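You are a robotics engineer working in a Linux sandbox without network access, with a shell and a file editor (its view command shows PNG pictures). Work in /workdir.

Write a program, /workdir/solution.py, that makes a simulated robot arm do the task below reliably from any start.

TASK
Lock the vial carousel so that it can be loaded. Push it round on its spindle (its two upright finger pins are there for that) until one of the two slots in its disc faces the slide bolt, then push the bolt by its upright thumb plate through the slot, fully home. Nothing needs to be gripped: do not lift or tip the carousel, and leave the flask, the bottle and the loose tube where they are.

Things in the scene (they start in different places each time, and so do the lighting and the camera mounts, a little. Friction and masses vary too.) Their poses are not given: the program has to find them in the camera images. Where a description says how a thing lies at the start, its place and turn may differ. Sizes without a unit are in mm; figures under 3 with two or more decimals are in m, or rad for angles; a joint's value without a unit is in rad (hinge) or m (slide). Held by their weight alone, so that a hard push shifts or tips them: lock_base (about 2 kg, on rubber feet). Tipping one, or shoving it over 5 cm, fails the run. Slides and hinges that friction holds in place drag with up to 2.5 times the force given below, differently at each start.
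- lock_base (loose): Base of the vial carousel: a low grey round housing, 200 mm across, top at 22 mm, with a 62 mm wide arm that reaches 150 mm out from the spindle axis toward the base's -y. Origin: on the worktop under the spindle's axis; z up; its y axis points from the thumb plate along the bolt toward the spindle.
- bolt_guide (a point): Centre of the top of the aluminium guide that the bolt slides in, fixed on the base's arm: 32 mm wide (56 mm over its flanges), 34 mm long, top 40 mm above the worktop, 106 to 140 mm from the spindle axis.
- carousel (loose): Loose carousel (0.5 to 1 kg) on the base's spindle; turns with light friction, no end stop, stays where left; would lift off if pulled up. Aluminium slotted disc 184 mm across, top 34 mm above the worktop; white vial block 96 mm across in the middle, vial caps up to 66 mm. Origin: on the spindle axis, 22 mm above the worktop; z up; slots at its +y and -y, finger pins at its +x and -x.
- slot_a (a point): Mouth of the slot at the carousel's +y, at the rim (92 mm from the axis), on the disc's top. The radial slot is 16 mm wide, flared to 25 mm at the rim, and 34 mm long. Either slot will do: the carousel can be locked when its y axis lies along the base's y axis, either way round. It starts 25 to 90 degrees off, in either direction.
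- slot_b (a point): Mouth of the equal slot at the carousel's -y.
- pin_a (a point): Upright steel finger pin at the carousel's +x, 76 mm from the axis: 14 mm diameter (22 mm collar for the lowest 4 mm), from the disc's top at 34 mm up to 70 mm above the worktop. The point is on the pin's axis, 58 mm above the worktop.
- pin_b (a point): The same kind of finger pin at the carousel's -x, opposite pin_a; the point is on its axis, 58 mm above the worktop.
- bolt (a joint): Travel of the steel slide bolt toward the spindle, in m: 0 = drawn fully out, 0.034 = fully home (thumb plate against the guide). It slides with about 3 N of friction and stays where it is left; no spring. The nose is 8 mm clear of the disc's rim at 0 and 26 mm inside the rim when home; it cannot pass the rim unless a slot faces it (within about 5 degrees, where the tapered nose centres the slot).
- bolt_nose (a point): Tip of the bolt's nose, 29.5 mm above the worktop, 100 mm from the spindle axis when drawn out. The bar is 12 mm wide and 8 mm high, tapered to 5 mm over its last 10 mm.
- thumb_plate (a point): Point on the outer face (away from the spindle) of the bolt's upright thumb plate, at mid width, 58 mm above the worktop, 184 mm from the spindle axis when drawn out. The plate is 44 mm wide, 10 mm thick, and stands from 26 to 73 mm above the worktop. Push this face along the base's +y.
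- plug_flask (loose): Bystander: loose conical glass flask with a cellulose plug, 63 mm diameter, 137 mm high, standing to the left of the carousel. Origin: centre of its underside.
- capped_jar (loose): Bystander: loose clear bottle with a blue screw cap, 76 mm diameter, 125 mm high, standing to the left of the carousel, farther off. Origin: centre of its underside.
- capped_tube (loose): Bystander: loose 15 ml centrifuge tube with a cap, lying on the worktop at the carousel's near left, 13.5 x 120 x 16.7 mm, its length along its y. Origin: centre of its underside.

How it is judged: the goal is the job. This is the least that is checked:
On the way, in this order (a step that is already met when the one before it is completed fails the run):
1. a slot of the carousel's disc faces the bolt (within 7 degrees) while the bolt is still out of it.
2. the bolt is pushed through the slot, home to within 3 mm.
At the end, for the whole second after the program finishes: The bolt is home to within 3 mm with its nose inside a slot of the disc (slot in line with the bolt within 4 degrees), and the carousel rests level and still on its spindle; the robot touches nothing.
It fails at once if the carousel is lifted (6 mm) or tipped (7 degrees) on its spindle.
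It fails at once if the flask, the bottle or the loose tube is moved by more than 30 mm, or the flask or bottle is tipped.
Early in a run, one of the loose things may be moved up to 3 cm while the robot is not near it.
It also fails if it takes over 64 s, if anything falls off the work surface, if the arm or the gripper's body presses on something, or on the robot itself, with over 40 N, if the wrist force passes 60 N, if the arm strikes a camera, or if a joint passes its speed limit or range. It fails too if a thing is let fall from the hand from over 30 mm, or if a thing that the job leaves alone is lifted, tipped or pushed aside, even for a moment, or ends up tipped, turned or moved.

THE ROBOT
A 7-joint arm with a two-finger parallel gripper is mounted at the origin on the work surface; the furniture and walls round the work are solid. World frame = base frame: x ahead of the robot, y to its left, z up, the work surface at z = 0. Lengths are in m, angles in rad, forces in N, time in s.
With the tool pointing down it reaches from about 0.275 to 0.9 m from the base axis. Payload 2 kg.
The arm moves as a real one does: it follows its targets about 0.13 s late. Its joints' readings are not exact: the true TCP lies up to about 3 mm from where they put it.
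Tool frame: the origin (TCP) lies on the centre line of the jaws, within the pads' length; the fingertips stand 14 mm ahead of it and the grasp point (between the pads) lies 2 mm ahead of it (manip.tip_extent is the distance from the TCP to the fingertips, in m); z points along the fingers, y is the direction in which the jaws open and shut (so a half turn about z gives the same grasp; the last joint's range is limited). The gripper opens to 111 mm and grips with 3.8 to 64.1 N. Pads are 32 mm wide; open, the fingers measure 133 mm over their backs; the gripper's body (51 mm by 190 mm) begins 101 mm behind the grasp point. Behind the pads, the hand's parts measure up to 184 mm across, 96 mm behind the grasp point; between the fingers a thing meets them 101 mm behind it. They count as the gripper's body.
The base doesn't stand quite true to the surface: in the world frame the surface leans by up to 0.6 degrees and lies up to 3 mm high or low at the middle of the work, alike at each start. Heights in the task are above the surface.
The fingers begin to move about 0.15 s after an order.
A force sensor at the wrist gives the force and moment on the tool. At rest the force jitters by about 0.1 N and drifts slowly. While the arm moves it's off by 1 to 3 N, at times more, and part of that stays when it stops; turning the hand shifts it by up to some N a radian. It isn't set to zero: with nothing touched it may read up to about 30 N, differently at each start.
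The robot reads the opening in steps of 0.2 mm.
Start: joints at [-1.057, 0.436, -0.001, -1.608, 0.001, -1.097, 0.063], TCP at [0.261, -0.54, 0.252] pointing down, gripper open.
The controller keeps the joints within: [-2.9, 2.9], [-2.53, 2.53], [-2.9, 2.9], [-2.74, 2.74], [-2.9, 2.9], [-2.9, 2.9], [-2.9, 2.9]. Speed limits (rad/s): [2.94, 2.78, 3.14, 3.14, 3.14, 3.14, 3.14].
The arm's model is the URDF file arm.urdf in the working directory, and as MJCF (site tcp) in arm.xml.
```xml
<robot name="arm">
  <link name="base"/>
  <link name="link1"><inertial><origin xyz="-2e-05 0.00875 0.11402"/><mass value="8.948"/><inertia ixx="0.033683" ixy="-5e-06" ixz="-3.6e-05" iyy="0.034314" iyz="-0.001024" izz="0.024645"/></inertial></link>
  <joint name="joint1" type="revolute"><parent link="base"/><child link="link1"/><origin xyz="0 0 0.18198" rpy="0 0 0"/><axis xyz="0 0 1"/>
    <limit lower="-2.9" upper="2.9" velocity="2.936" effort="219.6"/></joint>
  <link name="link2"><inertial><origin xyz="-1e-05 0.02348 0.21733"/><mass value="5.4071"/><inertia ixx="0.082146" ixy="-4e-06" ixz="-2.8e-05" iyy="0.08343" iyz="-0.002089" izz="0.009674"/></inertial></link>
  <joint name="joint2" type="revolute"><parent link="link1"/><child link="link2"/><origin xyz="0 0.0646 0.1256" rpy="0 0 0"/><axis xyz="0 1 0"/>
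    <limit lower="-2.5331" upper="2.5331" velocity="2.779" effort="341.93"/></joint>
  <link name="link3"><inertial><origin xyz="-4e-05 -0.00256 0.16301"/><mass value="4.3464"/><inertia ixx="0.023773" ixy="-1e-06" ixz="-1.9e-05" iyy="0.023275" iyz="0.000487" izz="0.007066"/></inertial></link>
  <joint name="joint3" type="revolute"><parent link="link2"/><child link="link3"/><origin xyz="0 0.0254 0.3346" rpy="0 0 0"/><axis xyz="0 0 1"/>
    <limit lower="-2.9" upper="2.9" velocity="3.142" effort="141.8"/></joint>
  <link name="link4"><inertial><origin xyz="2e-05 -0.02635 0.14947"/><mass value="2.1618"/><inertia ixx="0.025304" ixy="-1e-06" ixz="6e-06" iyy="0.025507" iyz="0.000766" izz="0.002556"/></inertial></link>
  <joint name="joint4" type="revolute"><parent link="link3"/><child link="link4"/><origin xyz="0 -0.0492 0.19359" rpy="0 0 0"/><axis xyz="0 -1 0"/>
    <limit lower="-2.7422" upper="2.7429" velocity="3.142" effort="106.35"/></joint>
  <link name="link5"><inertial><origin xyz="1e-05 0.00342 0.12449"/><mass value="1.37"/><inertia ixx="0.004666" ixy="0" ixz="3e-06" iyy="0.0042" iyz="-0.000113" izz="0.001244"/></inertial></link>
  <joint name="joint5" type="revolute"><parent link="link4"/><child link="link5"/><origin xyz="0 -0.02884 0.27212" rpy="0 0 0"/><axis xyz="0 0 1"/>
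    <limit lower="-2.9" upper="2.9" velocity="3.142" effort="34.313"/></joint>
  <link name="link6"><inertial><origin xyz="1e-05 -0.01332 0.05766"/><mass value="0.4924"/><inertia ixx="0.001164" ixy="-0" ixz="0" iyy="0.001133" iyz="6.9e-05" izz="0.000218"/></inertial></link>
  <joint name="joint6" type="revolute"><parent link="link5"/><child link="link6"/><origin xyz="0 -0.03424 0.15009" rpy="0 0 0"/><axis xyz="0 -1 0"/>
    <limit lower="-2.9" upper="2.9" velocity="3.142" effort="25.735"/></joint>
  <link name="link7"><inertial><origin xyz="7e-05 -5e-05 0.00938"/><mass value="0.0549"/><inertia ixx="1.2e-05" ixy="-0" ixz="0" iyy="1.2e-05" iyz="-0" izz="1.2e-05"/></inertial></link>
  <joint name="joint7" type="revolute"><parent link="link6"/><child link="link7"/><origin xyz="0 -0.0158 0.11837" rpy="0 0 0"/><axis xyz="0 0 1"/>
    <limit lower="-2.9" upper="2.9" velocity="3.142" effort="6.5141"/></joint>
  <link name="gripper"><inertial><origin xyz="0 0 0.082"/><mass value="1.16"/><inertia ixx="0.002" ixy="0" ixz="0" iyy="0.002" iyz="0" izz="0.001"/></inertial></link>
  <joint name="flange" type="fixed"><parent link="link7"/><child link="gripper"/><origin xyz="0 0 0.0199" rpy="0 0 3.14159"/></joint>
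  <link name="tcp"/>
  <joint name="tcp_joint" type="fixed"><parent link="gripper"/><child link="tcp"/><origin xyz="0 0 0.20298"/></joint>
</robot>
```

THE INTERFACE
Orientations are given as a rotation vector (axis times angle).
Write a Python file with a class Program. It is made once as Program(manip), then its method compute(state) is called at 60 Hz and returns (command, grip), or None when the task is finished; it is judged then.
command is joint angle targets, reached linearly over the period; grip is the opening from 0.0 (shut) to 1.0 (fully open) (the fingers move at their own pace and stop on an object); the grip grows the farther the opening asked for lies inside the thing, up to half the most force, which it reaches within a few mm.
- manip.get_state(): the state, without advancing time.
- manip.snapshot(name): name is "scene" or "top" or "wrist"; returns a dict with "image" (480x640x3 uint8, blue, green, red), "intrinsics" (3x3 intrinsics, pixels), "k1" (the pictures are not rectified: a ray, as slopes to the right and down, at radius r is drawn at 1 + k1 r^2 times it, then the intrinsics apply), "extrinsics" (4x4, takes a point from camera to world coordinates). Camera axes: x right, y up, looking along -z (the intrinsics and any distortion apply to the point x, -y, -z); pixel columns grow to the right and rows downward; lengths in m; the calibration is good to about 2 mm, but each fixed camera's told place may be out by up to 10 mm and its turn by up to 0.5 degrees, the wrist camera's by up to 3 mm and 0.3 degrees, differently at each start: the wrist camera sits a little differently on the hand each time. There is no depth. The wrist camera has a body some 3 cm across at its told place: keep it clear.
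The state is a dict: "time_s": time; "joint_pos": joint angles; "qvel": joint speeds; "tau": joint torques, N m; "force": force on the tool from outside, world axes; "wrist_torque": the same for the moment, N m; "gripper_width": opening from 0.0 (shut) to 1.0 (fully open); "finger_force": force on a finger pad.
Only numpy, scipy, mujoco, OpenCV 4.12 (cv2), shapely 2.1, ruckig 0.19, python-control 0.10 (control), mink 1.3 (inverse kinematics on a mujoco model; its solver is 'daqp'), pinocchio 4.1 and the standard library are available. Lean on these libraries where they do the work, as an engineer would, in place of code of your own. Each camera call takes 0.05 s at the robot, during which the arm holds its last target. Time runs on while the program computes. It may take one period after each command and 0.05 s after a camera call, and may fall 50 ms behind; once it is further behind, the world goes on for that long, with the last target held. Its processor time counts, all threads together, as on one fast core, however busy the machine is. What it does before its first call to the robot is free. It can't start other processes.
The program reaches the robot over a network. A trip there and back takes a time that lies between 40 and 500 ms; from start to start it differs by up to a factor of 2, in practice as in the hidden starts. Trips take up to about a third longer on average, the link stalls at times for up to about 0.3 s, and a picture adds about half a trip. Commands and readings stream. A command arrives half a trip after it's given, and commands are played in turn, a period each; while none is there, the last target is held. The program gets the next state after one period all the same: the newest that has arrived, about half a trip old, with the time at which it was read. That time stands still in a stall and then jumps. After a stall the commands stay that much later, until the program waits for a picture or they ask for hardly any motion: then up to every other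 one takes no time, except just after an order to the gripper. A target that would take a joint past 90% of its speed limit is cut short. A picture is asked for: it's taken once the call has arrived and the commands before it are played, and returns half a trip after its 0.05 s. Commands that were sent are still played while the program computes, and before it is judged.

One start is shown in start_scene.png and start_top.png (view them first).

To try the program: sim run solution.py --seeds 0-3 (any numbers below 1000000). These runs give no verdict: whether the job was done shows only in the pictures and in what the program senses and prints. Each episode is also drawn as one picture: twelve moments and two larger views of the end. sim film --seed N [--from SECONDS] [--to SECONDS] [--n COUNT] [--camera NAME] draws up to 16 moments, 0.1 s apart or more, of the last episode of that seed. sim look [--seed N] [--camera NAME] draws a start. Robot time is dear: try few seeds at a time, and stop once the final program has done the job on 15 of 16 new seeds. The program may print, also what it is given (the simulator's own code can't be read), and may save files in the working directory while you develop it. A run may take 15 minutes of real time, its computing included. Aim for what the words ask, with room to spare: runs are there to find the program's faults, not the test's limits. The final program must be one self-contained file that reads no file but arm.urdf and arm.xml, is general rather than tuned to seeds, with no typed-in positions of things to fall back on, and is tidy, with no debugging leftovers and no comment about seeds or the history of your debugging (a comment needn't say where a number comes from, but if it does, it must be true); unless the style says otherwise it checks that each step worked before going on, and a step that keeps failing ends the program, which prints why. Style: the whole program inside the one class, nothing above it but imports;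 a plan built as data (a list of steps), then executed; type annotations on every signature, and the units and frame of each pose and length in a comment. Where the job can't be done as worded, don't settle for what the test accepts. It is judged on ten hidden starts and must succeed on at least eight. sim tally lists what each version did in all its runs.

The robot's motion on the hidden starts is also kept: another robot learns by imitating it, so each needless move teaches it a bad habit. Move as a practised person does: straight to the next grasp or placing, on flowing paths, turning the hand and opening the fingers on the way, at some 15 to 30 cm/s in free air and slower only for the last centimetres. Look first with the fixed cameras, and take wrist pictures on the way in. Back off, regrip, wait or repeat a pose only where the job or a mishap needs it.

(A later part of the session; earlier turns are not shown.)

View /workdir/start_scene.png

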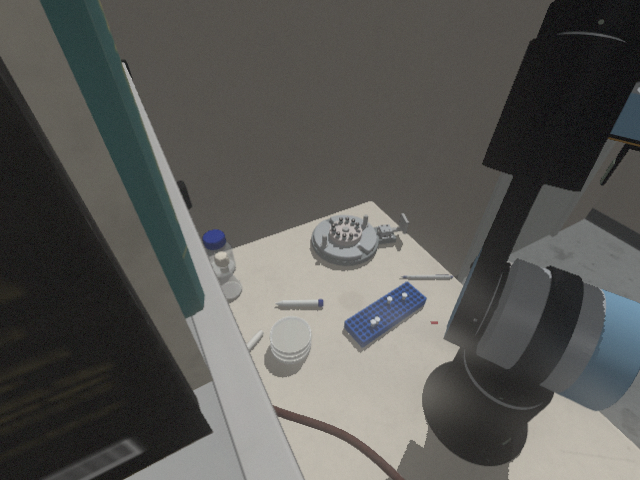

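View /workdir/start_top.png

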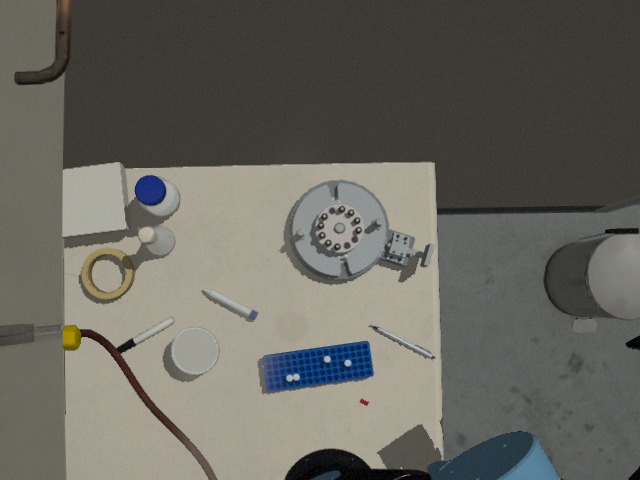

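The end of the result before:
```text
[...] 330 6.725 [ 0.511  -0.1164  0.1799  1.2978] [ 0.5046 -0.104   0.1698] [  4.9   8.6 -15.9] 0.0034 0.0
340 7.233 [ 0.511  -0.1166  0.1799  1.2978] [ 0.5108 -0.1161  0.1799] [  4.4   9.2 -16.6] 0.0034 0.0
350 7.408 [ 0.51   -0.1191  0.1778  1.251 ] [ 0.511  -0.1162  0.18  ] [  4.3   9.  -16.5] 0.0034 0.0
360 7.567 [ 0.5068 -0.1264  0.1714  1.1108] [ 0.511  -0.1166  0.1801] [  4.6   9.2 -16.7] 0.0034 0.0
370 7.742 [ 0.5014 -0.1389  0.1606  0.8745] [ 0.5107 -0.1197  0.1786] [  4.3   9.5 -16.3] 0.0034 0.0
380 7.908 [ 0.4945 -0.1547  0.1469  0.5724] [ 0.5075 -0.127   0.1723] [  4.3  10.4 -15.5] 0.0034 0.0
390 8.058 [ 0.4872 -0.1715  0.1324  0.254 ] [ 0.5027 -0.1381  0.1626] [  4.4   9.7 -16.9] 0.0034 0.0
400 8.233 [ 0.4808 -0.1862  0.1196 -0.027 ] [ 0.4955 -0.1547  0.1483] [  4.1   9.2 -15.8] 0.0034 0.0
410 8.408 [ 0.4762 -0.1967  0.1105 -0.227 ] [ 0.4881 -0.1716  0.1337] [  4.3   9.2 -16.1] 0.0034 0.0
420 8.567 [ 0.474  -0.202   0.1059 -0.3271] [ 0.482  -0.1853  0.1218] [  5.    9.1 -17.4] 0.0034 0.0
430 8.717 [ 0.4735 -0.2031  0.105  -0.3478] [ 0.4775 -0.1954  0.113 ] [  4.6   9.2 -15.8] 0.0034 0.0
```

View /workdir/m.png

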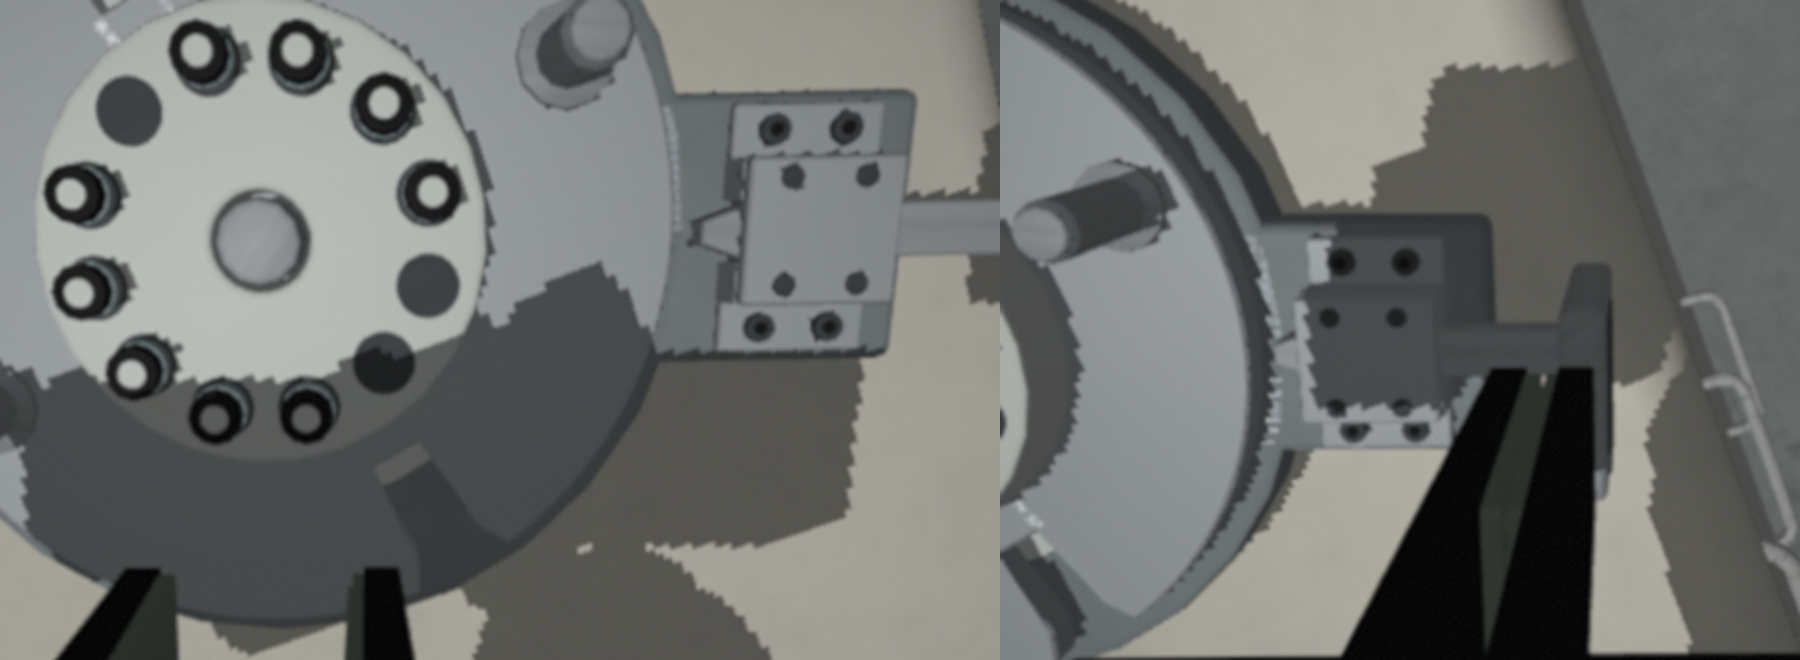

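```bash
cd /workdir; mkdir -p data/looks; for s in $(seq 100 139); do f=$(sim look --seed $s --camera top | awk '{print $2}'); mv $f data/looks/top_$s.png; done; for s in $(seq 100 111); do f=$(sim look --seed $s --camera wrist | awk '{print $2}'); mv $f data/looks/wrist_$s.png; done; python -c "
import cv2,numpy as np
im=[cv2.imread(f'data/looks/top_{i}.png')[140:320,200:500] for i in range(100,136)]
cv2.imwrite('m.png',np.vstack([np.hstack(im[i:i+6]) for i in range(0,36,6)]))
im=[cv2.imread(f'data/looks/wrist_{i}.png')[240:480] for i in range(100,112)]
cv2.imwrite('m2.png',np.vstack([np.hstack(im[i:i+3]) for i in range(0,12,3)]))
for i in im: print(i[60,445],i[60,95],i[20,445],i[60,480],i[100,440])
"
```

View /workdir/m.png

View /workdir/m2.png

```text
[30 31 30] [14 15 15] [118 122 119] [125 129 126] [44 50 46]
[6 8 8] [7 6 5] [123 125 121] [130 132 128] [72 82 73]
[9 7 8] [49 58 52] [116 119 116] [124 125 123] [54 62 56]
[33 35 33] [13 12 12] [131 134 131] [139 143 139] [48 54 49]
[36 37 35] [40 45 40] [115 117 113] [121 123 119] [55 62 56]
[6 6 6] [8 6 6] [129 131 128] [137 139 136] [54 62 56]
[43 43 42] [58 64 59] [119 120 117] [124 125 123] [57 63 58]
[6 6 5] [30 35 31] [110 110 107] [115 116 113] [38 44 39]
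[36 37 36] [22 23 22] [124 128 125] [131 135 131] [50 57 52]
[8 7 8] [18 19 18] [125 127 123] [132 134 129] [59 67 60]
[7 6 5] [9 8 8] [120 124 122] [127 131 130] [64 75 68]
[34 36 36] [14 14 14] [107 113 113] [111 117 117] [64 74 69]
```

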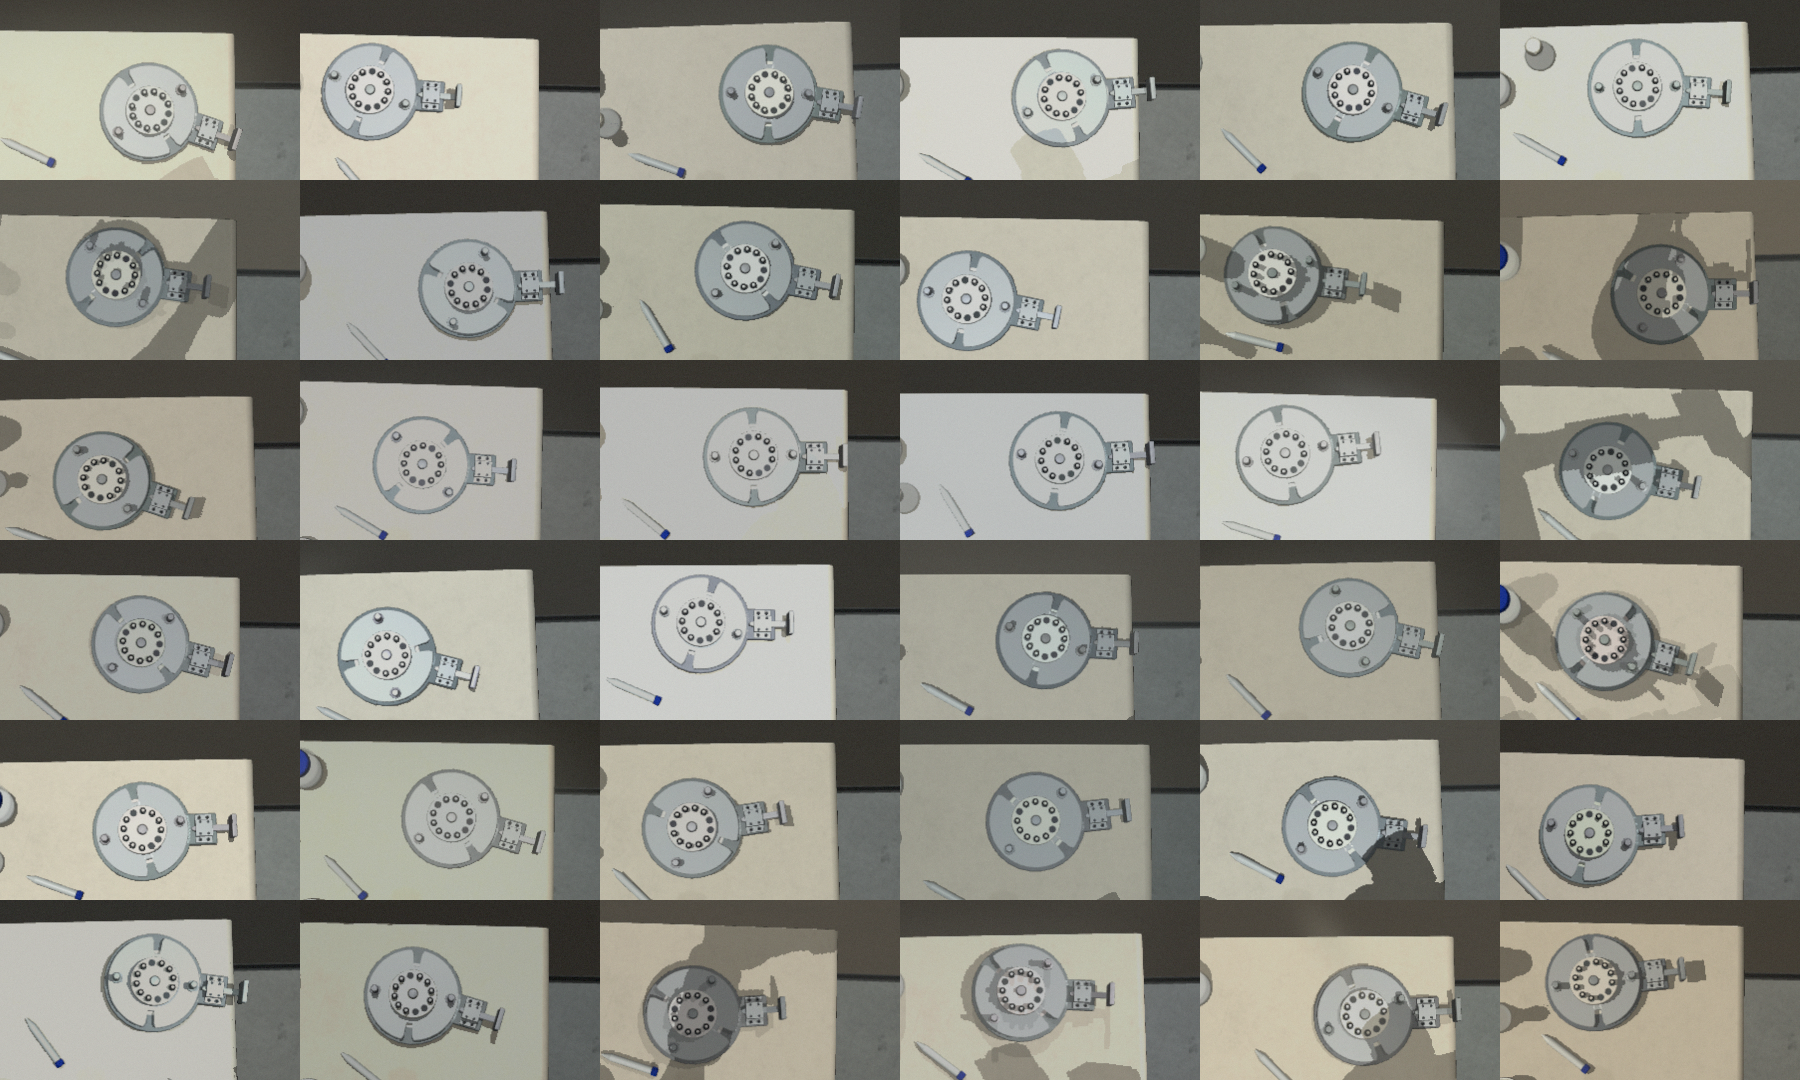

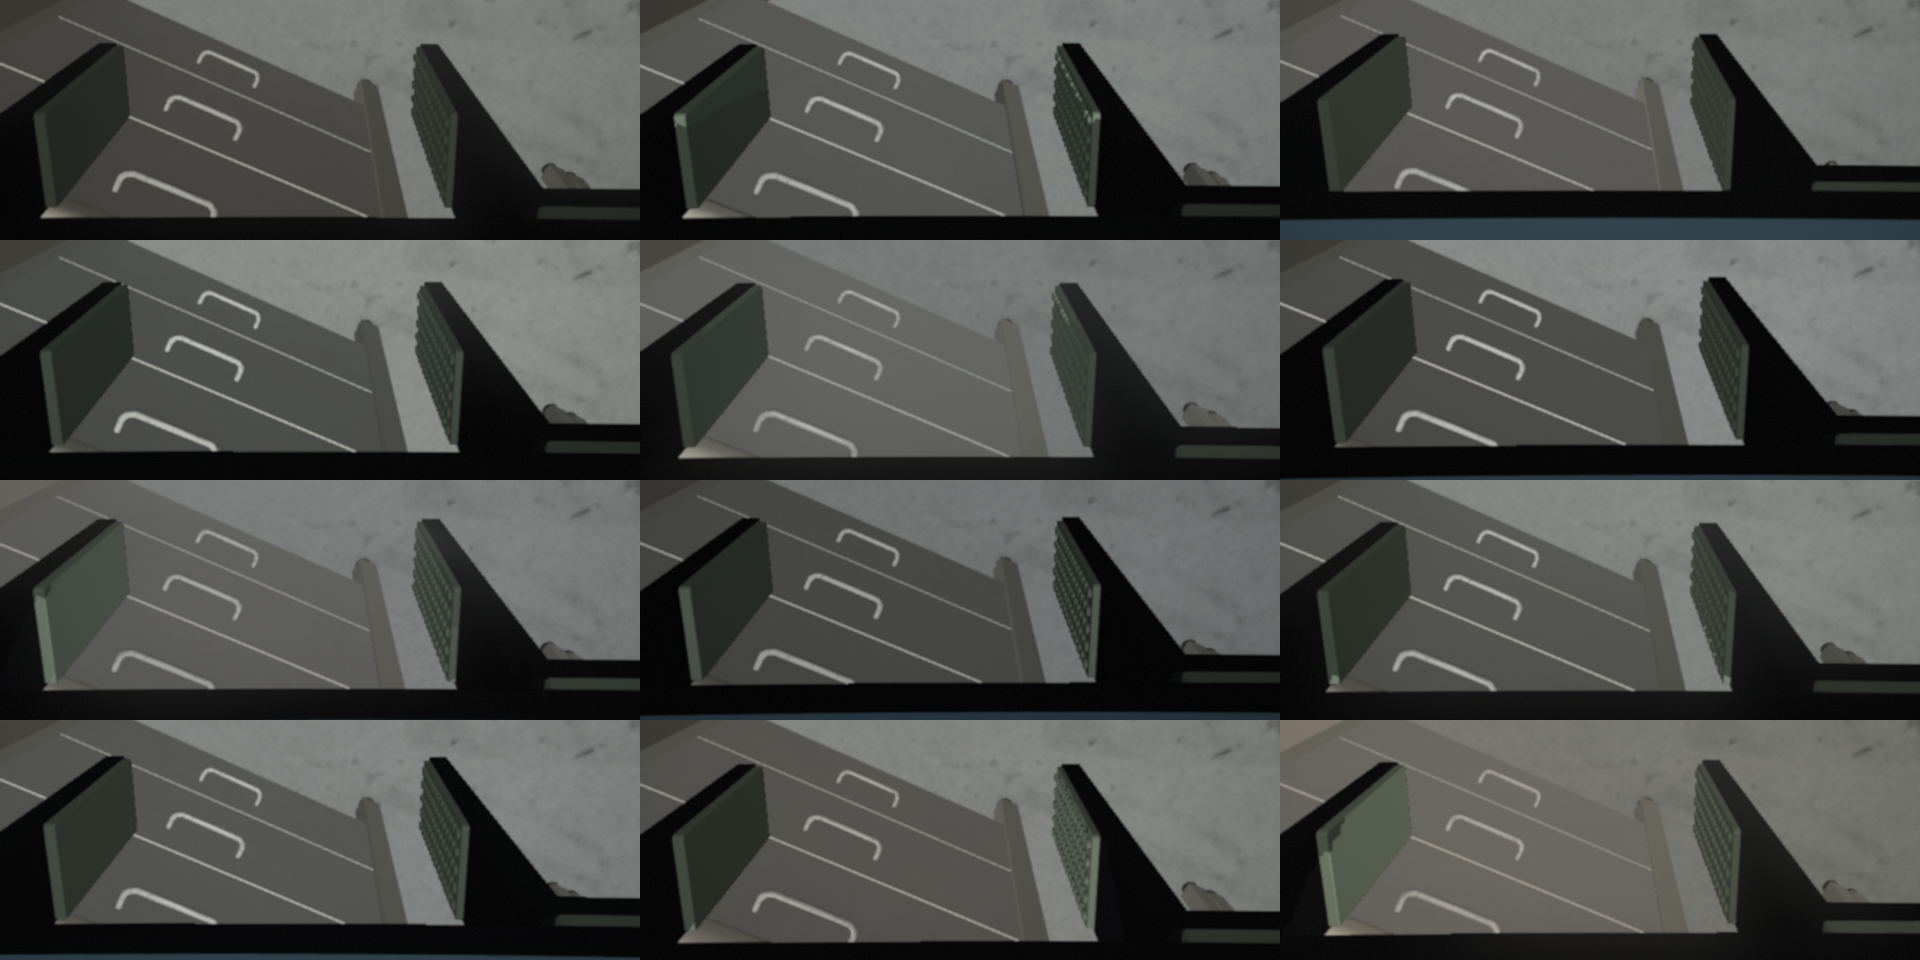

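```bash
cd /workdir; cat > dev/a2.py <<'E'
import pickle,cv2,numpy as np,mujoco
np.set_printoptions(precision=4,suppress=True,linewidth=170)
d0=pickle.load(open('data/p0.pkl','rb')); d=d0['wrist']
m=mujoco.MjModel.from_xml_path('arm.xml');D=mujoco.MjData(m)
def fk(q):
    D.qpos[:]=q;mujoco.mj_kinematics(m,D);T=np.eye(4);T[:3,:3]=D.site_xmat[0].reshape(3,3);T[:3,3]=D.site_xpos[0];return T
X=np.linalg.inv(fk(d0['st']['joint_pos']))@d['extrinsics']
def ray(u,v):
    x,y=cv2.undistortPoints(np.array([[[u,v]]],float),d['intrinsics'],np.array([d['k1'],0,0,0]))[0,0]; return X[:3,:3]@[x,-y,-1]
def back(u,v,h):
    r=ray(u,v); return X[:3,3]+r*(h-X[0,3])/r[0]
def outl(g,rows,lr,rr):
    for v in rows:
        gr=np.gradient(g[v]); l=lr[0]+np.argmin(gr[lr[0]:lr[1]]); r=rr[0]+np.argmax(gr[rr[0]:rr[1]])
        print(v,l,r,*[np.r_[back(l,v,h)[1],back(r,v,h)[1:]]*1000 for h in (.012,.016)])
g=cv2.GaussianBlur(d['image'].mean(2),(0,0),.8)
print(g[278:292,430].round())
outl(g,[286,290,300,310,320,330,340,350],(2,115),(430,560))
p,l=pickle.load(open('data/p1.pkl','rb'))
g=cv2.GaussianBlur(p[2]['image'].mean(2),(0,0),.8)
outl(g,[286,290,300,310,320,330,340,350,370,420],(90,215),(330,400))
cv2.imwrite('m.png',cv2.resize(np.clip(p[4]['image'][260:480,150:420]*2.5,0,255).astype('u1'),None,fx=4,fy=4,interpolation=cv2.INTER_CUBIC))
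E
python dev/a2.py
```

View /workdir/m.png

```text
[115. 115. 113. 106.  85.  54.  25.  11.   9.   9.   9.   9.   8.   8.]
286 98 442 [-65.7715  66.1809  13.3353] [-60.4737  63.4251   1.3772]
290 91 445 [-66.4496  66.3006   8.6158] [-61.1103  63.5375  -3.0542]
300 78 453 [-66.4319  66.7546  -2.309 ] [-61.0938  63.9638 -13.3123]
310 65 460 [-66.413   66.825  -12.1372] [-61.0761  64.0299 -22.5406]
320 51 468 [-66.711   67.2086 -21.023 ] [-61.3558  64.3901 -30.884 ]
330 37 476 [-66.9787  67.5563 -29.0957] [-61.6072  64.7165 -38.4641]
340 24 483 [-66.9303  67.58   -36.4635] [-61.5618  64.7388 -45.3822]
350 9 491 [-67.4385  67.8814 -43.2109] [-62.039   65.0218 -51.7177]
286 201 339 [-26.4161  26.6206  13.2985] [-23.5203  26.2793   1.3427]
290 198 340 [-26.4859  26.8718   8.5711] [-23.5859  26.5152  -3.0962]
300 190 342 [-26.8244  27.2752  -2.3741] [-23.9037  26.894  -13.3734]
310 182 343 [-27.1278  27.2998 -12.2214] [-24.1885  26.9171 -22.6197]
320 175 345 [-27.0802  27.6441 -21.1277] [-24.1438  27.2404 -30.9823]
330 167 347 [-27.3423  27.957  -29.221 ] [-24.39    27.5342 -38.5817]
340 159 349 [-27.5807  28.2425 -36.6076] [-24.6138  27.8023 -45.5174]
350 151 350 [-27.7982  28.2223 -43.3757] [-24.818   27.7833 -51.8725]
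370 136 354 [-27.9215  28.7064 -55.3415] [-24.9338  28.2378 -63.108 ]
420 97 363 [-28.4737  29.4233 -78.46  ] [-25.4523  28.9109 -84.8154]
```

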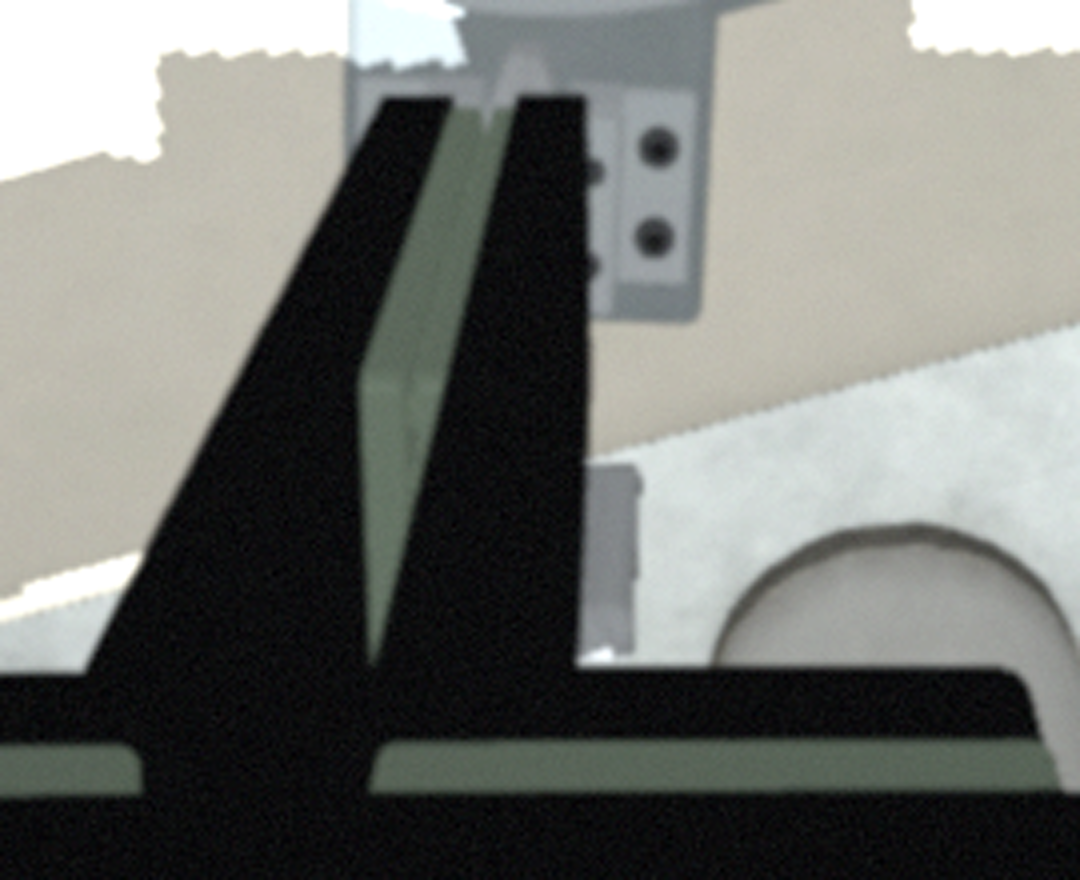

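```bash
cd /workdir; cat > solution.py <<'E'
from dataclasses import dataclass
from typing import Any, Callable, Generator, Optional, Sequence

import cv2
import mink
import mujoco
import numpy as np
from scipy.optimize import least_squares
from scipy.signal.windows import hann
from scipy.spatial.transform import Rotation


class Program:
    """Locks the vial carousel with the shut fingers: turns it by a pin, then pushes the bolt home.

    Units are m, rad, s and N unless a comment says otherwise.
    Hand pose: (x, y, z of the TCP, yaw of the tool's x axis), world frame, tool pointing down.
    Fixture pose: (x, y of the spindle, height of the worktop under it, yaw of the base, yaw of
    the carousel), world frame, followed by the bolt's travel.
    """

    Command = tuple[np.ndarray, float]  # joint targets (rad), opening (0 to 1)
    Motion = Generator[Command, None, None]
    Leg = tuple[np.ndarray, float]  # hand pose, speed on the way to it (m/s)

    X, Y, Z, BASE, DISC, TRAVEL = range(6)  # entries of a fixture pose
    RIM, SLOT, ARM, BOLT = range(4)  # groups of model edges

    # The fixture (m): radii from the spindle axis, heights above the worktop.
    DISC_RADIUS, DISC_TOP = 0.092, 0.034
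    BASE_RADIUS = 0.100
    PIN_ORBIT, PIN_RADIUS = 0.076, 0.007
    PLATE_FACE = 0.184  # outer face of the thumb plate, bolt drawn out
    STROKE = 0.034

    # The hand (m, tool frame).
    FINGER_BACK = 0.011  # centre line to the back of a shut finger
    OPEN_BACKS = 0.133  # over the backs of the open fingers
    PAD_HALF_WIDTH = 0.016

    # Fingertip heights above the worktop, and clearances (m).
    PUSH_HEIGHT, CLEAR_HEIGHT, LOOK_HEIGHT, LEAVE_HEIGHT = 0.049, 0.098, 0.150, 0.125
    GAP = 0.012  # between finger and pin or plate on the way down
    PRESS = 0.001  # the bolt is pushed this far past its stop, to seat it

    # Motion.
    PERIOD = 1 / 60  # s
    BLEND_TIME = 0.5  # s over which corners and changes of speed are rounded
    FAST, NEAR, TURN, SLIDE, CREEP = 0.28, 0.18, 0.09, 0.05, 0.025  # m/s
    YAW_RATE = 1.6  # rad/s
    FORCE_LIMIT = 20.0  # N; a greater change of the wrist force breaks off a move

    # Checks.
    ALIGNED = np.radians(2.5)  # slot to bolt
    HOME = 0.0015  # m short of the full stroke
    TRIES = 4

    @dataclass(frozen=True)
    class Step:
        name: str
        act: Optional[Callable[[], "Program.Motion"]]
        check: Callable[[], Optional[str]]  # says what is wrong, or None
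        redo_from: Optional[str] = None  # step to go back to; by default this one

    class View:
        """A picture as a calibrated field of edges, in log brightness so that shade matters little."""

        def __init__(self, shot: dict[str, Any], hidden: Optional[np.ndarray] = None) -> None:
            self.intrinsics, self.k1 = shot["intrinsics"], shot["k1"]
            self.pose = np.array(shot["extrinsics"])  # 4x4, camera to world (m)
            grey = cv2.cvtColor(shot["image"], cv2.COLOR_BGR2GRAY).astype(np.float32)
            self.grey = cv2.GaussianBlur(grey, (0, 0), 0.7)
            self.log = np.log(self.grey + 10.0)
            self.gradient = self.gradient_of(self.log)
            self.usable = np.zeros_like(grey)
            self.usable[4:-4, 4:-4] = 1.0
            if hidden is not None:
                self.usable[hidden] = 0.0

        @staticmethod
        def gradient_of(image: np.ndarray) -> np.ndarray:
            """Change per pixel along columns and rows, as two channels."""
            return cv2.merge([cv2.Scharr(image, cv2.CV_32F, *d, scale=1 / 32) for d in ((1, 0), (0, 1))])

        @staticmethod
        def sample(image: np.ndarray, pixels: np.ndarray) -> np.ndarray:
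            """Values of an image at a 2-D array of (column, row) places; zero outside."""
            return cv2.remap(image, pixels.astype(np.float32), None, cv2.INTER_LINEAR)

        def project(self, points: np.ndarray) -> np.ndarray:
            """World points (m) to (column, row) in pixels."""
            local = (points - self.pose[:3, 3]) @ self.pose[:3, :3]
            slopes = local[..., :2] * (1.0, -1.0) / -local[..., 2:]
            slopes *= 1.0 + self.k1 * np.sum(slopes**2, axis=-1, keepdims=True)
            return slopes * np.diag(self.intrinsics)[:2] + self.intrinsics[:2, 2]

        def project_edges(self, ends: np.ndarray) -> tuple[np.ndarray, np.ndarray]:
            """Pairs of world points (m) to each pair's middle pixel and unit normal to its left."""
            pixels = self.project(ends)
            along = pixels[..., 1, :] - pixels[..., 0, :]
            left = along[..., ::-1] * (1.0, -1.0)
            return pixels.mean(axis=-2), left / np.linalg.norm(left, axis=-1, keepdims=True)

        def contrast(self, pixels: np.ndarray, normals: np.ndarray) -> np.ndarray:
            """Rise of the log brightness per pixel along the normals; zero where the view is hidden."""
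            return np.sum(self.sample(self.gradient, pixels) * normals, axis=-1) * self.sample(self.usable, pixels)

    def __init__(self, manip: Any) -> None:
        self.manip = manip
        self.state = manip.get_state()
        model = mujoco.MjModel.from_xml_path("arm.xml")
        self.arm = mink.Configuration(model, self.state["joint_pos"])  # as commanded
        self.sensed_arm = mink.Configuration(model)
        self.tcp_task = mink.FrameTask("tcp", "site", position_cost=1.0, orientation_cost=0.5)
        self.elbow_task = mink.PostureTask(model, cost=[0, 0, 0.05, 0, 0, 0, 0])
        self.elbow_task.set_target(np.zeros(model.nq))
        self.edges, self.groups, self.signed = self._edge_model()

        self.hand = self._sensed_hand()  # last commanded hand pose
        self.push_direction: Optional[np.ndarray] = None  # world unit vector while the finger is down
        self.fixture = np.zeros(6)  # fixture pose, once found
        self.camera_shift = 0.0  # m along the wrist camera's x axis, true minus told place
        self.hand_mask: Optional[np.ndarray] = None  # wrist pixels that the shut hand hides
        self.press = self.PRESS
        self.failures: dict[str, int] = {}

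        self.plan = [
            self.Step("find the carousel", None, self._check_overview),
            self.Step("calibrate the wrist camera", None, self._check_fingers),
            self.Step("approach", self._approach, self._check_close_view),
            self.Step("turn the carousel", self._turn, self._check_aligned),
            self.Step("push the bolt", self._push_bolt, self._check_locked, redo_from="turn the carousel"),
        ]
        self.commands = self._execute()

    def compute(self, state: dict[str, Any]) -> Optional[Command]:
        self.state = state
        return next(self.commands, None)

    def _execute(self) -> Motion:
        names = [step.name for step in self.plan]
        index = 0
        while index < len(self.plan):
            step = self.plan[index]
            if step.act is not None:
                yield from step.act()
            fault = step.check()
            if fault is None:
                index += 1
                continue
            self.failures[step.name] = self.failures.get(step.name, 0) + 1
            if self.failures[step.name] >= self.TRIES:
                print(f"Stopped: could not {step.name}: {fault}.")
                yield from self._move(self._lift_off(), guarded=False)
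                return
            print(f"Trying again to {step.name}: {fault}.")
            index = names.index(step.redo_from or step.name)
        print(f"Locked: bolt at {self.fixture[self.TRAVEL] * 1000:.1f} mm, "
              f"slot {np.degrees(self._misalignment()):+.1f} degrees off it.")

    # ------------------------------------------------------------------ actions

    def _approach(self) -> Motion:
        """Go to where the wrist camera sees disc and bolt, just short of the pin; higher on a retry."""
        bearing, _ = self._choose_pin()
        place = self.fixture[:2] + 0.055 * self._unit(bearing) - 0.045 * self._bolt_direction()
        height = self.LOOK_HEIGHT + 0.04 * self.failures.get("approach", 0)
        yield from self._move([(self._hand_pose(place, height, bearing + np.pi), self.FAST)])

    def _turn(self) -> Motion:
        """Come down behind a pin and push it round until a slot faces the bolt."""
        if abs(self._misalignment()) <= self.ALIGNED:
            return
        bearing, angle = self._choose_pin()
        sense = np.sign(angle)
        ahead = sense * self._unit(bearing + np.pi / 2)
        if self.push_direction is not None and self.push_direction @ ahead > 0 and self._beside(bearing):
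            touch, legs, lead_in = self.hand, [], 0.0
        else:
            place = self.fixture[:2] + self.PIN_ORBIT * self._unit(bearing)
            place = place - (self.PIN_RADIUS + self.FINGER_BACK) * ahead
            touch = self._hand_pose(place, self.PUSH_HEIGHT, bearing + np.pi)
            lead_in = self.GAP / self.PIN_ORBIT
            legs = self._lift_off() + self._come_down(self._about_spindle(touch, -sense * lead_in))
        for swept in np.linspace(-lead_in, abs(angle), 60)[1:]:
            to_go = (abs(angle) - swept) * self.PIN_ORBIT  # m; slow at the end, so it does not coast
            legs.append((self._about_spindle(touch, sense * swept), self.TURN if to_go > 0.008 else self.CREEP))
        self.push_direction = sense * self._unit(bearing + angle + np.pi / 2)
        self.fixture[self.DISC] += angle
        yield from self._move(legs)

    def _push_bolt(self) -> Motion:
        """Hop behind the thumb plate, push it home, and withdraw to where the camera sees the result."""
        ahead = self._bolt_direction()
        yaw = self.fixture[self.BASE]

        def behind_plate(travel: float) -> np.ndarray:
            place = self.fixture[:2] - (self.PLATE_FACE + self.FINGER_BACK - travel) * ahead
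            return self._hand_pose(place, self.PUSH_HEIGHT, yaw)

        legs = self._lift_off() + self._come_down(behind_plate(self.fixture[self.TRAVEL] - self.GAP))
        legs += [(behind_plate(self.STROKE - 0.004), self.SLIDE), (behind_plate(self.STROKE + self.press), self.CREEP)]
        self.push_direction = ahead
        yield from self._move(legs)
        place = behind_plate(self.STROKE - 2 * self.GAP)[:2] - 0.02 * self._unit(yaw)
        yield from self._move(self._lift_off() + [(self._hand_pose(place, self.LEAVE_HEIGHT, yaw), self.NEAR)],
                              guarded=False)

    def _come_down(self, pose: np.ndarray) -> list[Leg]:
        """Legs that bring the fingers down from above to a hand pose at pushing height."""
        return [(pose + (0, 0, self.CLEAR_HEIGHT - self.PUSH_HEIGHT, 0), self.FAST), (pose, self.NEAR)]

    def _lift_off(self) -> list[Leg]:
        """Legs that take the finger back from what it pushed and up clear of the fixture, if it is down."""
        if self.push_direction is None:
            return []
        back = np.r_[-self.push_direction, 0, 0]
        self.push_direction = None
        top = self.hand + self.GAP * back
        top[2] = max(top[2], self._tcp_height(self.CLEAR_HEIGHT))
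        return [(self.hand + 0.004 * back, self.SLIDE), (top, self.NEAR)]

    # ------------------------------------------------------------------ checks

    def _check_overview(self) -> Optional[str]:
        view = self.View(self.manip.snapshot("top"))
        in_reach = np.array([0.55, 0.0, 0.0, 0.0, 0.0, 0.0])  # middle of the area searched
        return self._locate(view, in_reach, window=0.35, cell=0.002, base_span=np.pi, need=(self.ARM,))

    def _check_fingers(self) -> Optional[str]:
        """Correct the wrist camera's told place sideways, from where it sees the open fingers' backs."""
        view = self.View(self.manip.snapshot("wrist"))
        view.pose = np.linalg.inv(self._sensed_tcp()) @ view.pose  # work in the tool frame
        tip, half = self.manip.tip_extent, self.OPEN_BACKS / 2
        front = self.PAD_HALF_WIDTH
        told = view.project(np.array([[front, -half, 0.0], [front, half, 0.0]]))
        rows = np.arange(20) + round(told[0, 1])
        rise = np.gradient(view.grey[rows], axis=1)
        slopes = []
        for column, outward in zip(told[:, 0], (-1, 1)):
            first = max(round(column) - 45, 0)
            strip = outward * rise[:, first:round(column) + 45]
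            if np.median(strip.max(axis=1)) < 3.0:
                return "the fingers do not show in the picture"
            pixels = np.c_[first + strip.argmax(axis=1), rows].astype(float)
            slopes.append(cv2.undistortPoints(pixels[:, None], view.intrinsics, np.array([view.k1, 0, 0, 0]))[:, 0, 0])
        seen = half * np.median((slopes[1] + slopes[0]) / (slopes[1] - slopes[0]))  # m, camera x of their middle
        self.camera_shift = (np.array([front, 0.0, 0.0]) - view.pose[:3, 3]) @ view.pose[:3, 0] - seen
        if abs(self.camera_shift) > 0.006:
            return "the fingers are not where the camera's calibration allows"

        box = np.array([[x, y, z] for x in (-front, front) for y in (-0.017, 0.017) for z in (tip + 0.008, -0.085)])
        outline = cv2.convexHull(view.project(box + (0, self.camera_shift, 0) * np.array(-1)).astype(np.int32))
        mask = cv2.fillConvexPoly(np.zeros(view.grey.shape, np.uint8), outline, 1)
        mask[round(view.project(np.array([front, 0.0, -0.065]))[1]):] = 1
        self.hand_mask = mask.astype(bool)
        return None

    def _check_close_view(self) -> Optional[str]:
        window = 0.06 + 0.02 * self.failures.get("approach", 0)
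        return self._locate(self._wrist_view(), self.fixture, window, cell=0.0012, base_span=0.35)

    def _check_aligned(self) -> Optional[str]:
        fault = self._locate(self._wrist_view(), self.fixture, window=0.02, cell=0.001, base_span=0.35)
        if fault is None and abs(self._misalignment()) > self.ALIGNED:
            return f"the slot is {np.degrees(self._misalignment()):+.1f} degrees off the bolt"
        return fault

    def _check_locked(self) -> Optional[str]:
        fault = self._locate(self._wrist_view(), self.fixture, window=0.02, cell=0.001, base_span=0.1,
                             need=(self.ARM, self.BOLT), bolt_moved=True)
        if fault is not None:
            return fault
        short = self.STROKE - self.fixture[self.TRAVEL]
        if abs(self._misalignment()) > self.ALIGNED:
            return f"the slot is {np.degrees(self._misalignment()):+.1f} degrees off the bolt"
        if short > self.HOME:
            self.press += min(short, 0.003)
            return f"the bolt is {short * 1000:.1f} mm short of home"
        return None

    # ------------------------------------------------------------------ geometry

    @staticmethod
    def _unit(angle: float) -> np.ndarray:
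        return np.array([np.cos(angle), np.sin(angle)])

    @staticmethod
    def _wrap(angle: float, period: float = 2 * np.pi) -> float:
        return (angle + period / 2) % period - period / 2

    def _bolt_direction(self) -> np.ndarray:
        """The base's +y as a unit vector in the world's xy plane."""
        return self._unit(self.fixture[self.BASE] + np.pi / 2)

    def _misalignment(self) -> float:
        """Angle (rad) from the bolt to the nearer slot."""
        return self._wrap(self.fixture[self.DISC] - self.fixture[self.BASE], np.pi)

    def _choose_pin(self) -> tuple[float, float]:
        """World bearing (rad) of the pin to push, and the angle (rad) to push it through.

        The pin ends on the robot's side of the spindle. The shorter turn is taken unless it
        would start well round the far side, where the hand would come close to the wall.
        """
        goal = np.pi + self._wrap(self.fixture[self.BASE], np.pi)
        offset = self._misalignment()
        if abs(goal + offset - np.pi) > np.radians(100):
            offset -= np.sign(offset) * np.pi
        return goal + offset, -offset

    def _beside(self, bearing: float) -> bool:
        """Whether the fingers stand next to the pin at this world bearing (rad)."""
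        pin = self.fixture[:2] + self.PIN_ORBIT * self._unit(bearing)
        return bool(np.linalg.norm(self.hand[:2] - pin) < self.PIN_RADIUS + self.FINGER_BACK + self.GAP)

    def _tcp_height(self, tip_height: float) -> float:
        """World z (m) of the TCP with the fingertips at a height (m) above the worktop."""
        return self.fixture[self.Z] + tip_height + self.manip.tip_extent

    def _hand_pose(self, place: np.ndarray, tip_height: float, yaw: float) -> np.ndarray:
        """Hand pose over a world xy place (m), fingertips at a height (m) above the worktop."""
        return np.r_[place, self._tcp_height(tip_height), self._wrap(yaw)]

    def _about_spindle(self, pose: np.ndarray, angle: float) -> np.ndarray:
        """A hand pose carried round the spindle by an angle (rad)."""
        axis = np.r_[self.fixture[:2], 0.0]
        return np.r_[axis + Rotation.from_euler("z", angle).apply(pose[:3] - axis), pose[3] + angle]

    # ------------------------------------------------------------------ motion

    def _sensed_tcp(self) -> np.ndarray:
        """Tool frame to world (4x4, m) by the latest joint readings."""
        self.sensed_arm.update(self.state["joint_pos"])
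        return self.sensed_arm.get_transform_frame_to_world("tcp", "site").as_matrix()

    def _sensed_hand(self) -> np.ndarray:
        tcp = self._sensed_tcp()
        return np.r_[tcp[:3, 3], np.arctan2(tcp[1, 0], tcp[0, 0])]

    def _move(self, legs: Sequence[Leg], guarded: bool = True) -> Motion:
        """Flow through the legs with the fingers shut; if guarded, yield to an undue force and stop."""
        if not legs:
            return
        corners = np.array([self.hand] + [pose for pose, _ in legs])
        change = np.diff(corners, axis=0)
        durations = np.maximum(np.linalg.norm(change[:, :3], axis=1) / [speed for _, speed in legs],
                               np.abs(change[:, 3]) / self.YAW_RATE)
        knots = np.r_[0.0, np.cumsum(durations)]
        window = hann(round(self.BLEND_TIME / self.PERIOD))
        times = np.arange(-self.BLEND_TIME + 2 * self.PERIOD, knots[-1] + self.BLEND_TIME, self.PERIOD)
        path = np.column_stack([np.convolve(np.interp(times, knots, values), window / window.sum(), "valid")
                                for values in corners.T])
        resting_force = np.array(self.state["force"])
        for pose in path:
            if guarded and np.linalg.norm(self.state["force"] - resting_force) > self.FORCE_LIMIT:
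                yield from self._move([(self._sensed_hand(), self.NEAR)], guarded=False)
                return
            yield self._command(pose)

    def _command(self, pose: np.ndarray) -> Command:
        """Joint targets for a hand pose close to the last one."""
        down = mink.SO3.from_z_radians(pose[3]) @ mink.SO3.from_x_radians(np.pi)
        self.tcp_task.set_target(mink.SE3.from_rotation_and_translation(down, pose[:3]))
        for _ in range(2):
            change = mink.solve_ik(self.arm, [self.tcp_task, self.elbow_task], 1.0, "daqp", damping=1e-8)
            self.arm.integrate_inplace(change, 1.0)
        self.hand = pose
        return self.arm.q.copy(), 0.0

    # ------------------------------------------------------------------ vision

    def _wrist_view(self) -> View:
        view = self.View(self.manip.snapshot("wrist"), self.hand_mask)
        view.pose[:3, 3] += self.camera_shift * view.pose[:3, 0]
        return view

    def _edge_model(self) -> tuple[np.ndarray, np.ndarray, np.ndarray]:
        """Short pieces of the fixture's upper edges, each with its brighter side on its left.

        Returns their end points (m; xy in the carousel's or the base's frame, z above the
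        worktop), their groups, and whether the brighter side is certain.
        """
        rim = [(92 * np.cos(a), 92 * np.sin(a)) for a in np.radians(np.linspace(-80, 80, 49))]
        # Group, height (mm), side certain, half of the outline (mm); the other half is its mirror image in x.
        outlines = [
            (self.RIM, 34, True, rim),
            (self.SLOT, 34, True, [(12.5, 91), (8, 83), (8, 64)]),
            (self.SLOT, 34, True, [(8, -64), (8, -83), (12.5, -91)]),
            (self.ARM, 22, True, [(31, -100), (31, -146)]),
            (self.ARM, 26, True, [(17, -140), (28, -140), (28, -106), (17, -106)]),
            (self.ARM, 40, False, [(7, -140), (16, -140), (16, -106), (7, -106)]),
            (self.BOLT, 33.5, False, [(6, -110), (2.5, -100), (0, -100)]),
            (self.BOLT, 73, False, [(0, -184), (20, -184)]),
            (self.BOLT, 73, False, [(20, -174), (0, -174)]),
        ]
        pieces, groups, signed = [], [], []
        for group, height, certain, outline in outlines:
            for start, end in zip(outline, outline[1:]):
                count = 1 if group == self.RIM else int(np.ceil(np.hypot(*np.subtract(end, start)) / 2))
                points = np.linspace((*start, height), (*end, height), count + 1) / 1000
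                for piece in zip(points, points[1:]):
                    pieces += [np.array(piece), np.array(piece)[::-1] * (-1, 1, 1)]
                    groups += [group] * 2
                    signed += [certain] * 2
        return np.array(pieces), np.array(groups), np.array(signed)

    def _placed_edges(self, fixtures: np.ndarray, chosen: np.ndarray) -> np.ndarray:
        """World end points (m) of the chosen model edges, for one fixture pose or an array of them."""
        x, y, z, base, disc, travel = np.moveaxis(fixtures, -1, 0)[..., None, None]
        ends, groups = self.edges[chosen], self.groups[chosen, None]
        yaw = np.where(groups <= self.SLOT, disc, base)
        across, along = ends[..., 0], ends[..., 1] + travel * (groups == self.BOLT)
        cos, sin = np.cos(yaw), np.sin(yaw)
        return np.stack([x + cos * across - sin * along, y + sin * across + cos * along, z + ends[..., 2]], axis=-1)

    def _locate(self, view: View, guess: np.ndarray, window: float, cell: float, base_span: float,
                need: tuple[int, ...] = (), bolt_moved: bool = False) -> Optional[str]:
        """Update the fixture pose from a picture, or say why not.

        The spindle is sought within window (m) of the guess on a grid of cell (m), and the base's
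        yaw within base_span (rad). The rim, the slots and the groups in need must be made out.
        """
        pose = guess.copy()
        pose[:2] = self._find_disc(view, guess, window, cell)
        for reach in (0.004, 0.002):
            pose, _ = self._refine(view, pose, (self.RIM,), reach)
        pose = self._scan(view, pose, self.SLOT, self.DISC, pose[self.DISC] + np.linspace(-np.pi / 2, np.pi / 2, 360))
        pose = self._scan(view, pose, self.ARM, self.BASE, pose[self.BASE] + np.linspace(-base_span, base_span, 360))
        groups = (self.RIM, self.SLOT, self.ARM)
        for reach in (0.002, 0.001):
            pose, support = self._refine(view, pose, groups, reach)
        if bolt_moved:
            pose = self._scan(view, pose, self.BOLT, self.TRAVEL, np.linspace(0.0, self.STROKE + 0.002, 180))
            pose, support = self._refine(view, pose, (*groups, self.BOLT), 0.001)
        names = ("the disc's rim", "the slots", "the bolt's guide", "the bolt")
        for group in (self.RIM, self.SLOT, *need):
            if support[group] < 0.35:
                return f"cannot make out {names[group]}"
        if support[self.ARM] < 0.35:
            pose[self.BASE] = guess[self.BASE]
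        self.fixture = pose
        return None

    def _find_disc(self, view: View, guess: np.ndarray, window: float, cell: float) -> np.ndarray:
        """World xy (m) of the best match for the dark ring of base that shows round the brighter disc."""
        margin = round(self.BASE_RADIUS / cell) + 3
        count = round(window / cell) + margin
        offsets = np.stack(np.meshgrid(*[np.arange(-count, count + 1) * cell] * 2), axis=-1)
        pixels = view.project(np.insert(guess[:2] + offsets, 2, guess[self.Z] + self.DISC_TOP, axis=-1))
        field = view.gradient_of(view.sample(view.log, pixels))
        field *= (view.sample(view.usable, pixels) / np.sqrt(np.sum(field**2, axis=-1) + 0.02**2))[..., None]

        near = offsets[count - margin:count + margin + 1, count - margin:count + margin + 1]
        radius = np.linalg.norm(near, axis=-1, keepdims=True) + 1e-9
        base_shift = (self.DISC_TOP - 0.022) / (view.pose[2, 3] - 0.022)  # the lower rim looks smaller
        profile = (0.5 * np.exp(-((radius - self.BASE_RADIUS * (1 - base_shift)) / 0.002) ** 2)
                   - np.exp(-((radius - self.DISC_RADIUS) / 0.002) ** 2))
        match = cv2.matchTemplate(field, (profile * near / radius).astype(np.float32), cv2.TM_CCORR)
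        row, column = np.unravel_index(match.argmax(), match.shape)
        return guess[:2] + offsets[row + margin, column + margin]

    def _scan(self, view: View, pose: np.ndarray, group: int, entry: int, values: np.ndarray) -> np.ndarray:
        """The fixture pose with one entry set to the value that best lays a group on the picture's edges."""
        chosen = self.groups == group
        poses = np.tile(pose, (len(values), 1))
        poses[:, entry] = values
        contrast = view.contrast(*view.project_edges(self._placed_edges(poses, chosen)))
        contrast = np.where(self.signed[chosen], contrast, np.abs(contrast))
        return poses[np.argmax(np.sum(contrast / (np.abs(contrast) + 0.03), axis=1))]

    def _refine(self, view: View, pose: np.ndarray, groups: tuple[int, ...],
                reach: float) -> tuple[np.ndarray, dict[int, float]]:
        """Fit the fixture pose to the picture's edges within reach (m) of the model's.

        Also returns, for each group, the share of its pieces in view that ended on an edge.
        """
        chosen = np.flatnonzero(np.isin(self.groups, groups))
        pixels, normals = view.project_edges(self._placed_edges(pose, chosen))
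        span = max(reach * view.intrinsics[0, 0] / (view.pose[2, 3] - self.DISC_TOP), 1.5)  # pixels
        steps = np.linspace(-span, span, 41)
        contrast = view.contrast(pixels[:, None] + steps[:, None] * normals[:, None], normals[:, None])
        contrast = np.where(self.signed[chosen, None], contrast, np.abs(contrast))
        inner = contrast[:, 1:-1]
        peaks = (inner > 0.012) & (inner >= contrast[:, :-2]) & (inner >= contrast[:, 2:])
        merit = peaks * np.minimum(inner, 0.05) * np.exp(-(steps[1:-1] / span) ** 2)
        found = peaks.any(axis=1)
        targets = pixels + steps[1:-1][merit.argmax(axis=1), None] * normals
        leeway = np.array([0.01, 0.01, 0.004, 0.05, 0.05, 0.01])  # m and rad; holds entries that do not show

        def misfit(change: np.ndarray) -> np.ndarray:
            middles = view.project(self._placed_edges(pose + change * leeway, chosen).mean(axis=1))
            return np.r_[np.sum((middles - targets) * normals, axis=1) * found, change]

        fit = least_squares(misfit, np.zeros(6), loss="cauchy", f_scale=max(span / 4, 0.5), max_nfev=8)
        on_edge = found & (np.abs(fit.fun[:-6]) < 1.0)
        in_view = view.sample(view.usable, pixels[None])[0] > 0.5
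        support = {group: on_edge[self.groups[chosen] == group].sum()
                   / max(in_view[self.groups[chosen] == group].sum(), 30) for group in groups}
        return pose + fit.x * leeway, support
E
cat > dev/harness.py <<'E'
import sys,pickle,cv2,numpy as np,time
sys.path.insert(0,'/workdir')
from solution import Program
np.set_printoptions(precision=4,suppress=True,linewidth=190)
d0=pickle.load(open('/workdir/data/p0.pkl','rb'))
class M:
    tip_extent=.014
    def __init__(s): s.shot=None; s.st=d0['st']
    def get_state(s): return s.st
    def snapshot(s,n): return s.shot
class P(Program):
    def _refine(s,view,*a):
        r=super()._refine(view,*a); s.last=r; s.view=view; return r
def draw(p,scale=3,pose=None):
    im=cv2.resize(p.manip.shot['image'],None,fx=scale,fy=scale,interpolation=cv2.INTER_CUBIC)
    if p.view.usable.min()==0: im[cv2.resize(p.view.usable,None,fx=scale,fy=scale)<.5,2]+=40
    px,n=p.view.project_edges(p._placed_edges(p.last[0] if pose is None else pose,np.arange(len(p.groups))))
    for q,g in zip(px,p.groups): cv2.circle(im,tuple(((q+.5)*scale-.5).round().astype(int).tolist()),1,[(0,0,255),(0,255,0),(255,0,0),(0,255,255)][g],-1)
    return im
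def show(p): 
    f=p.last[0]; return f'{(f[:3]*1000).round(1)} base {np.degrees(f[3]):.2f} disc {np.degrees(f[4]):.2f} mis {np.degrees(p._wrap(f[4]-f[3],np.pi)):.2f} tr {f[5]*1000:.1f} '+str({k:round(float(v),2) for k,v in p.last[1].items()})
E
cat > dev/t_top.py <<'E'
from harness import *
import glob
m=M(); p=P(m); out=[]
for f in sorted(glob.glob('data/looks/top_*.png')):
    m.shot=dict(d0['top'],image=cv2.imread(f)); t=time.process_time(); r=p._check_overview(); t=time.process_time()-t
    print(f[-7:-4],r,show(p),round(t,3))
    c=(p.view.project(np.r_[p.last[0][:2],.034])*2).astype(int); im=cv2.copyMakeBorder(draw(p,2),200,200,200,200,0); out.append(im[c[1]+90:c[1]+310,c[0]+90:c[0]+410])
while len(out)%6: out.append(out[0]*0)
for k in range(0,len(out),42): cv2.imwrite(f'm{k//42}.png',np.vstack([np.hstack(out[i:i+6]) for i in range(k,min(k+42,len(out)),6)]))
E
cat > dev/t_w.py <<'E'
from harness import *
m=M(); p=P(m)
pics,_=pickle.load(open('data/p1.pkl','rb'))
m.shot=pics[0]; print(p._check_overview(),show(p))
m.shot=d0['wrist']; print(p._check_fingers(),p.camera_shift)
out=[]
for i,c in [(2,p._check_close_view),(3,p._check_aligned),(4,p._check_close_view),(5,p._check_locked)]:
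    m.shot=pics[i]; t=time.process_time(); r=c(); print(r,show(p),time.process_time()-t); out.append(draw(p,2)[:760])
cv2.imwrite('m.png',np.vstack([np.hstack(out[:2]),np.hstack(out[2:])]))
E
python dev/t_top.py; python dev/t_w.py
```

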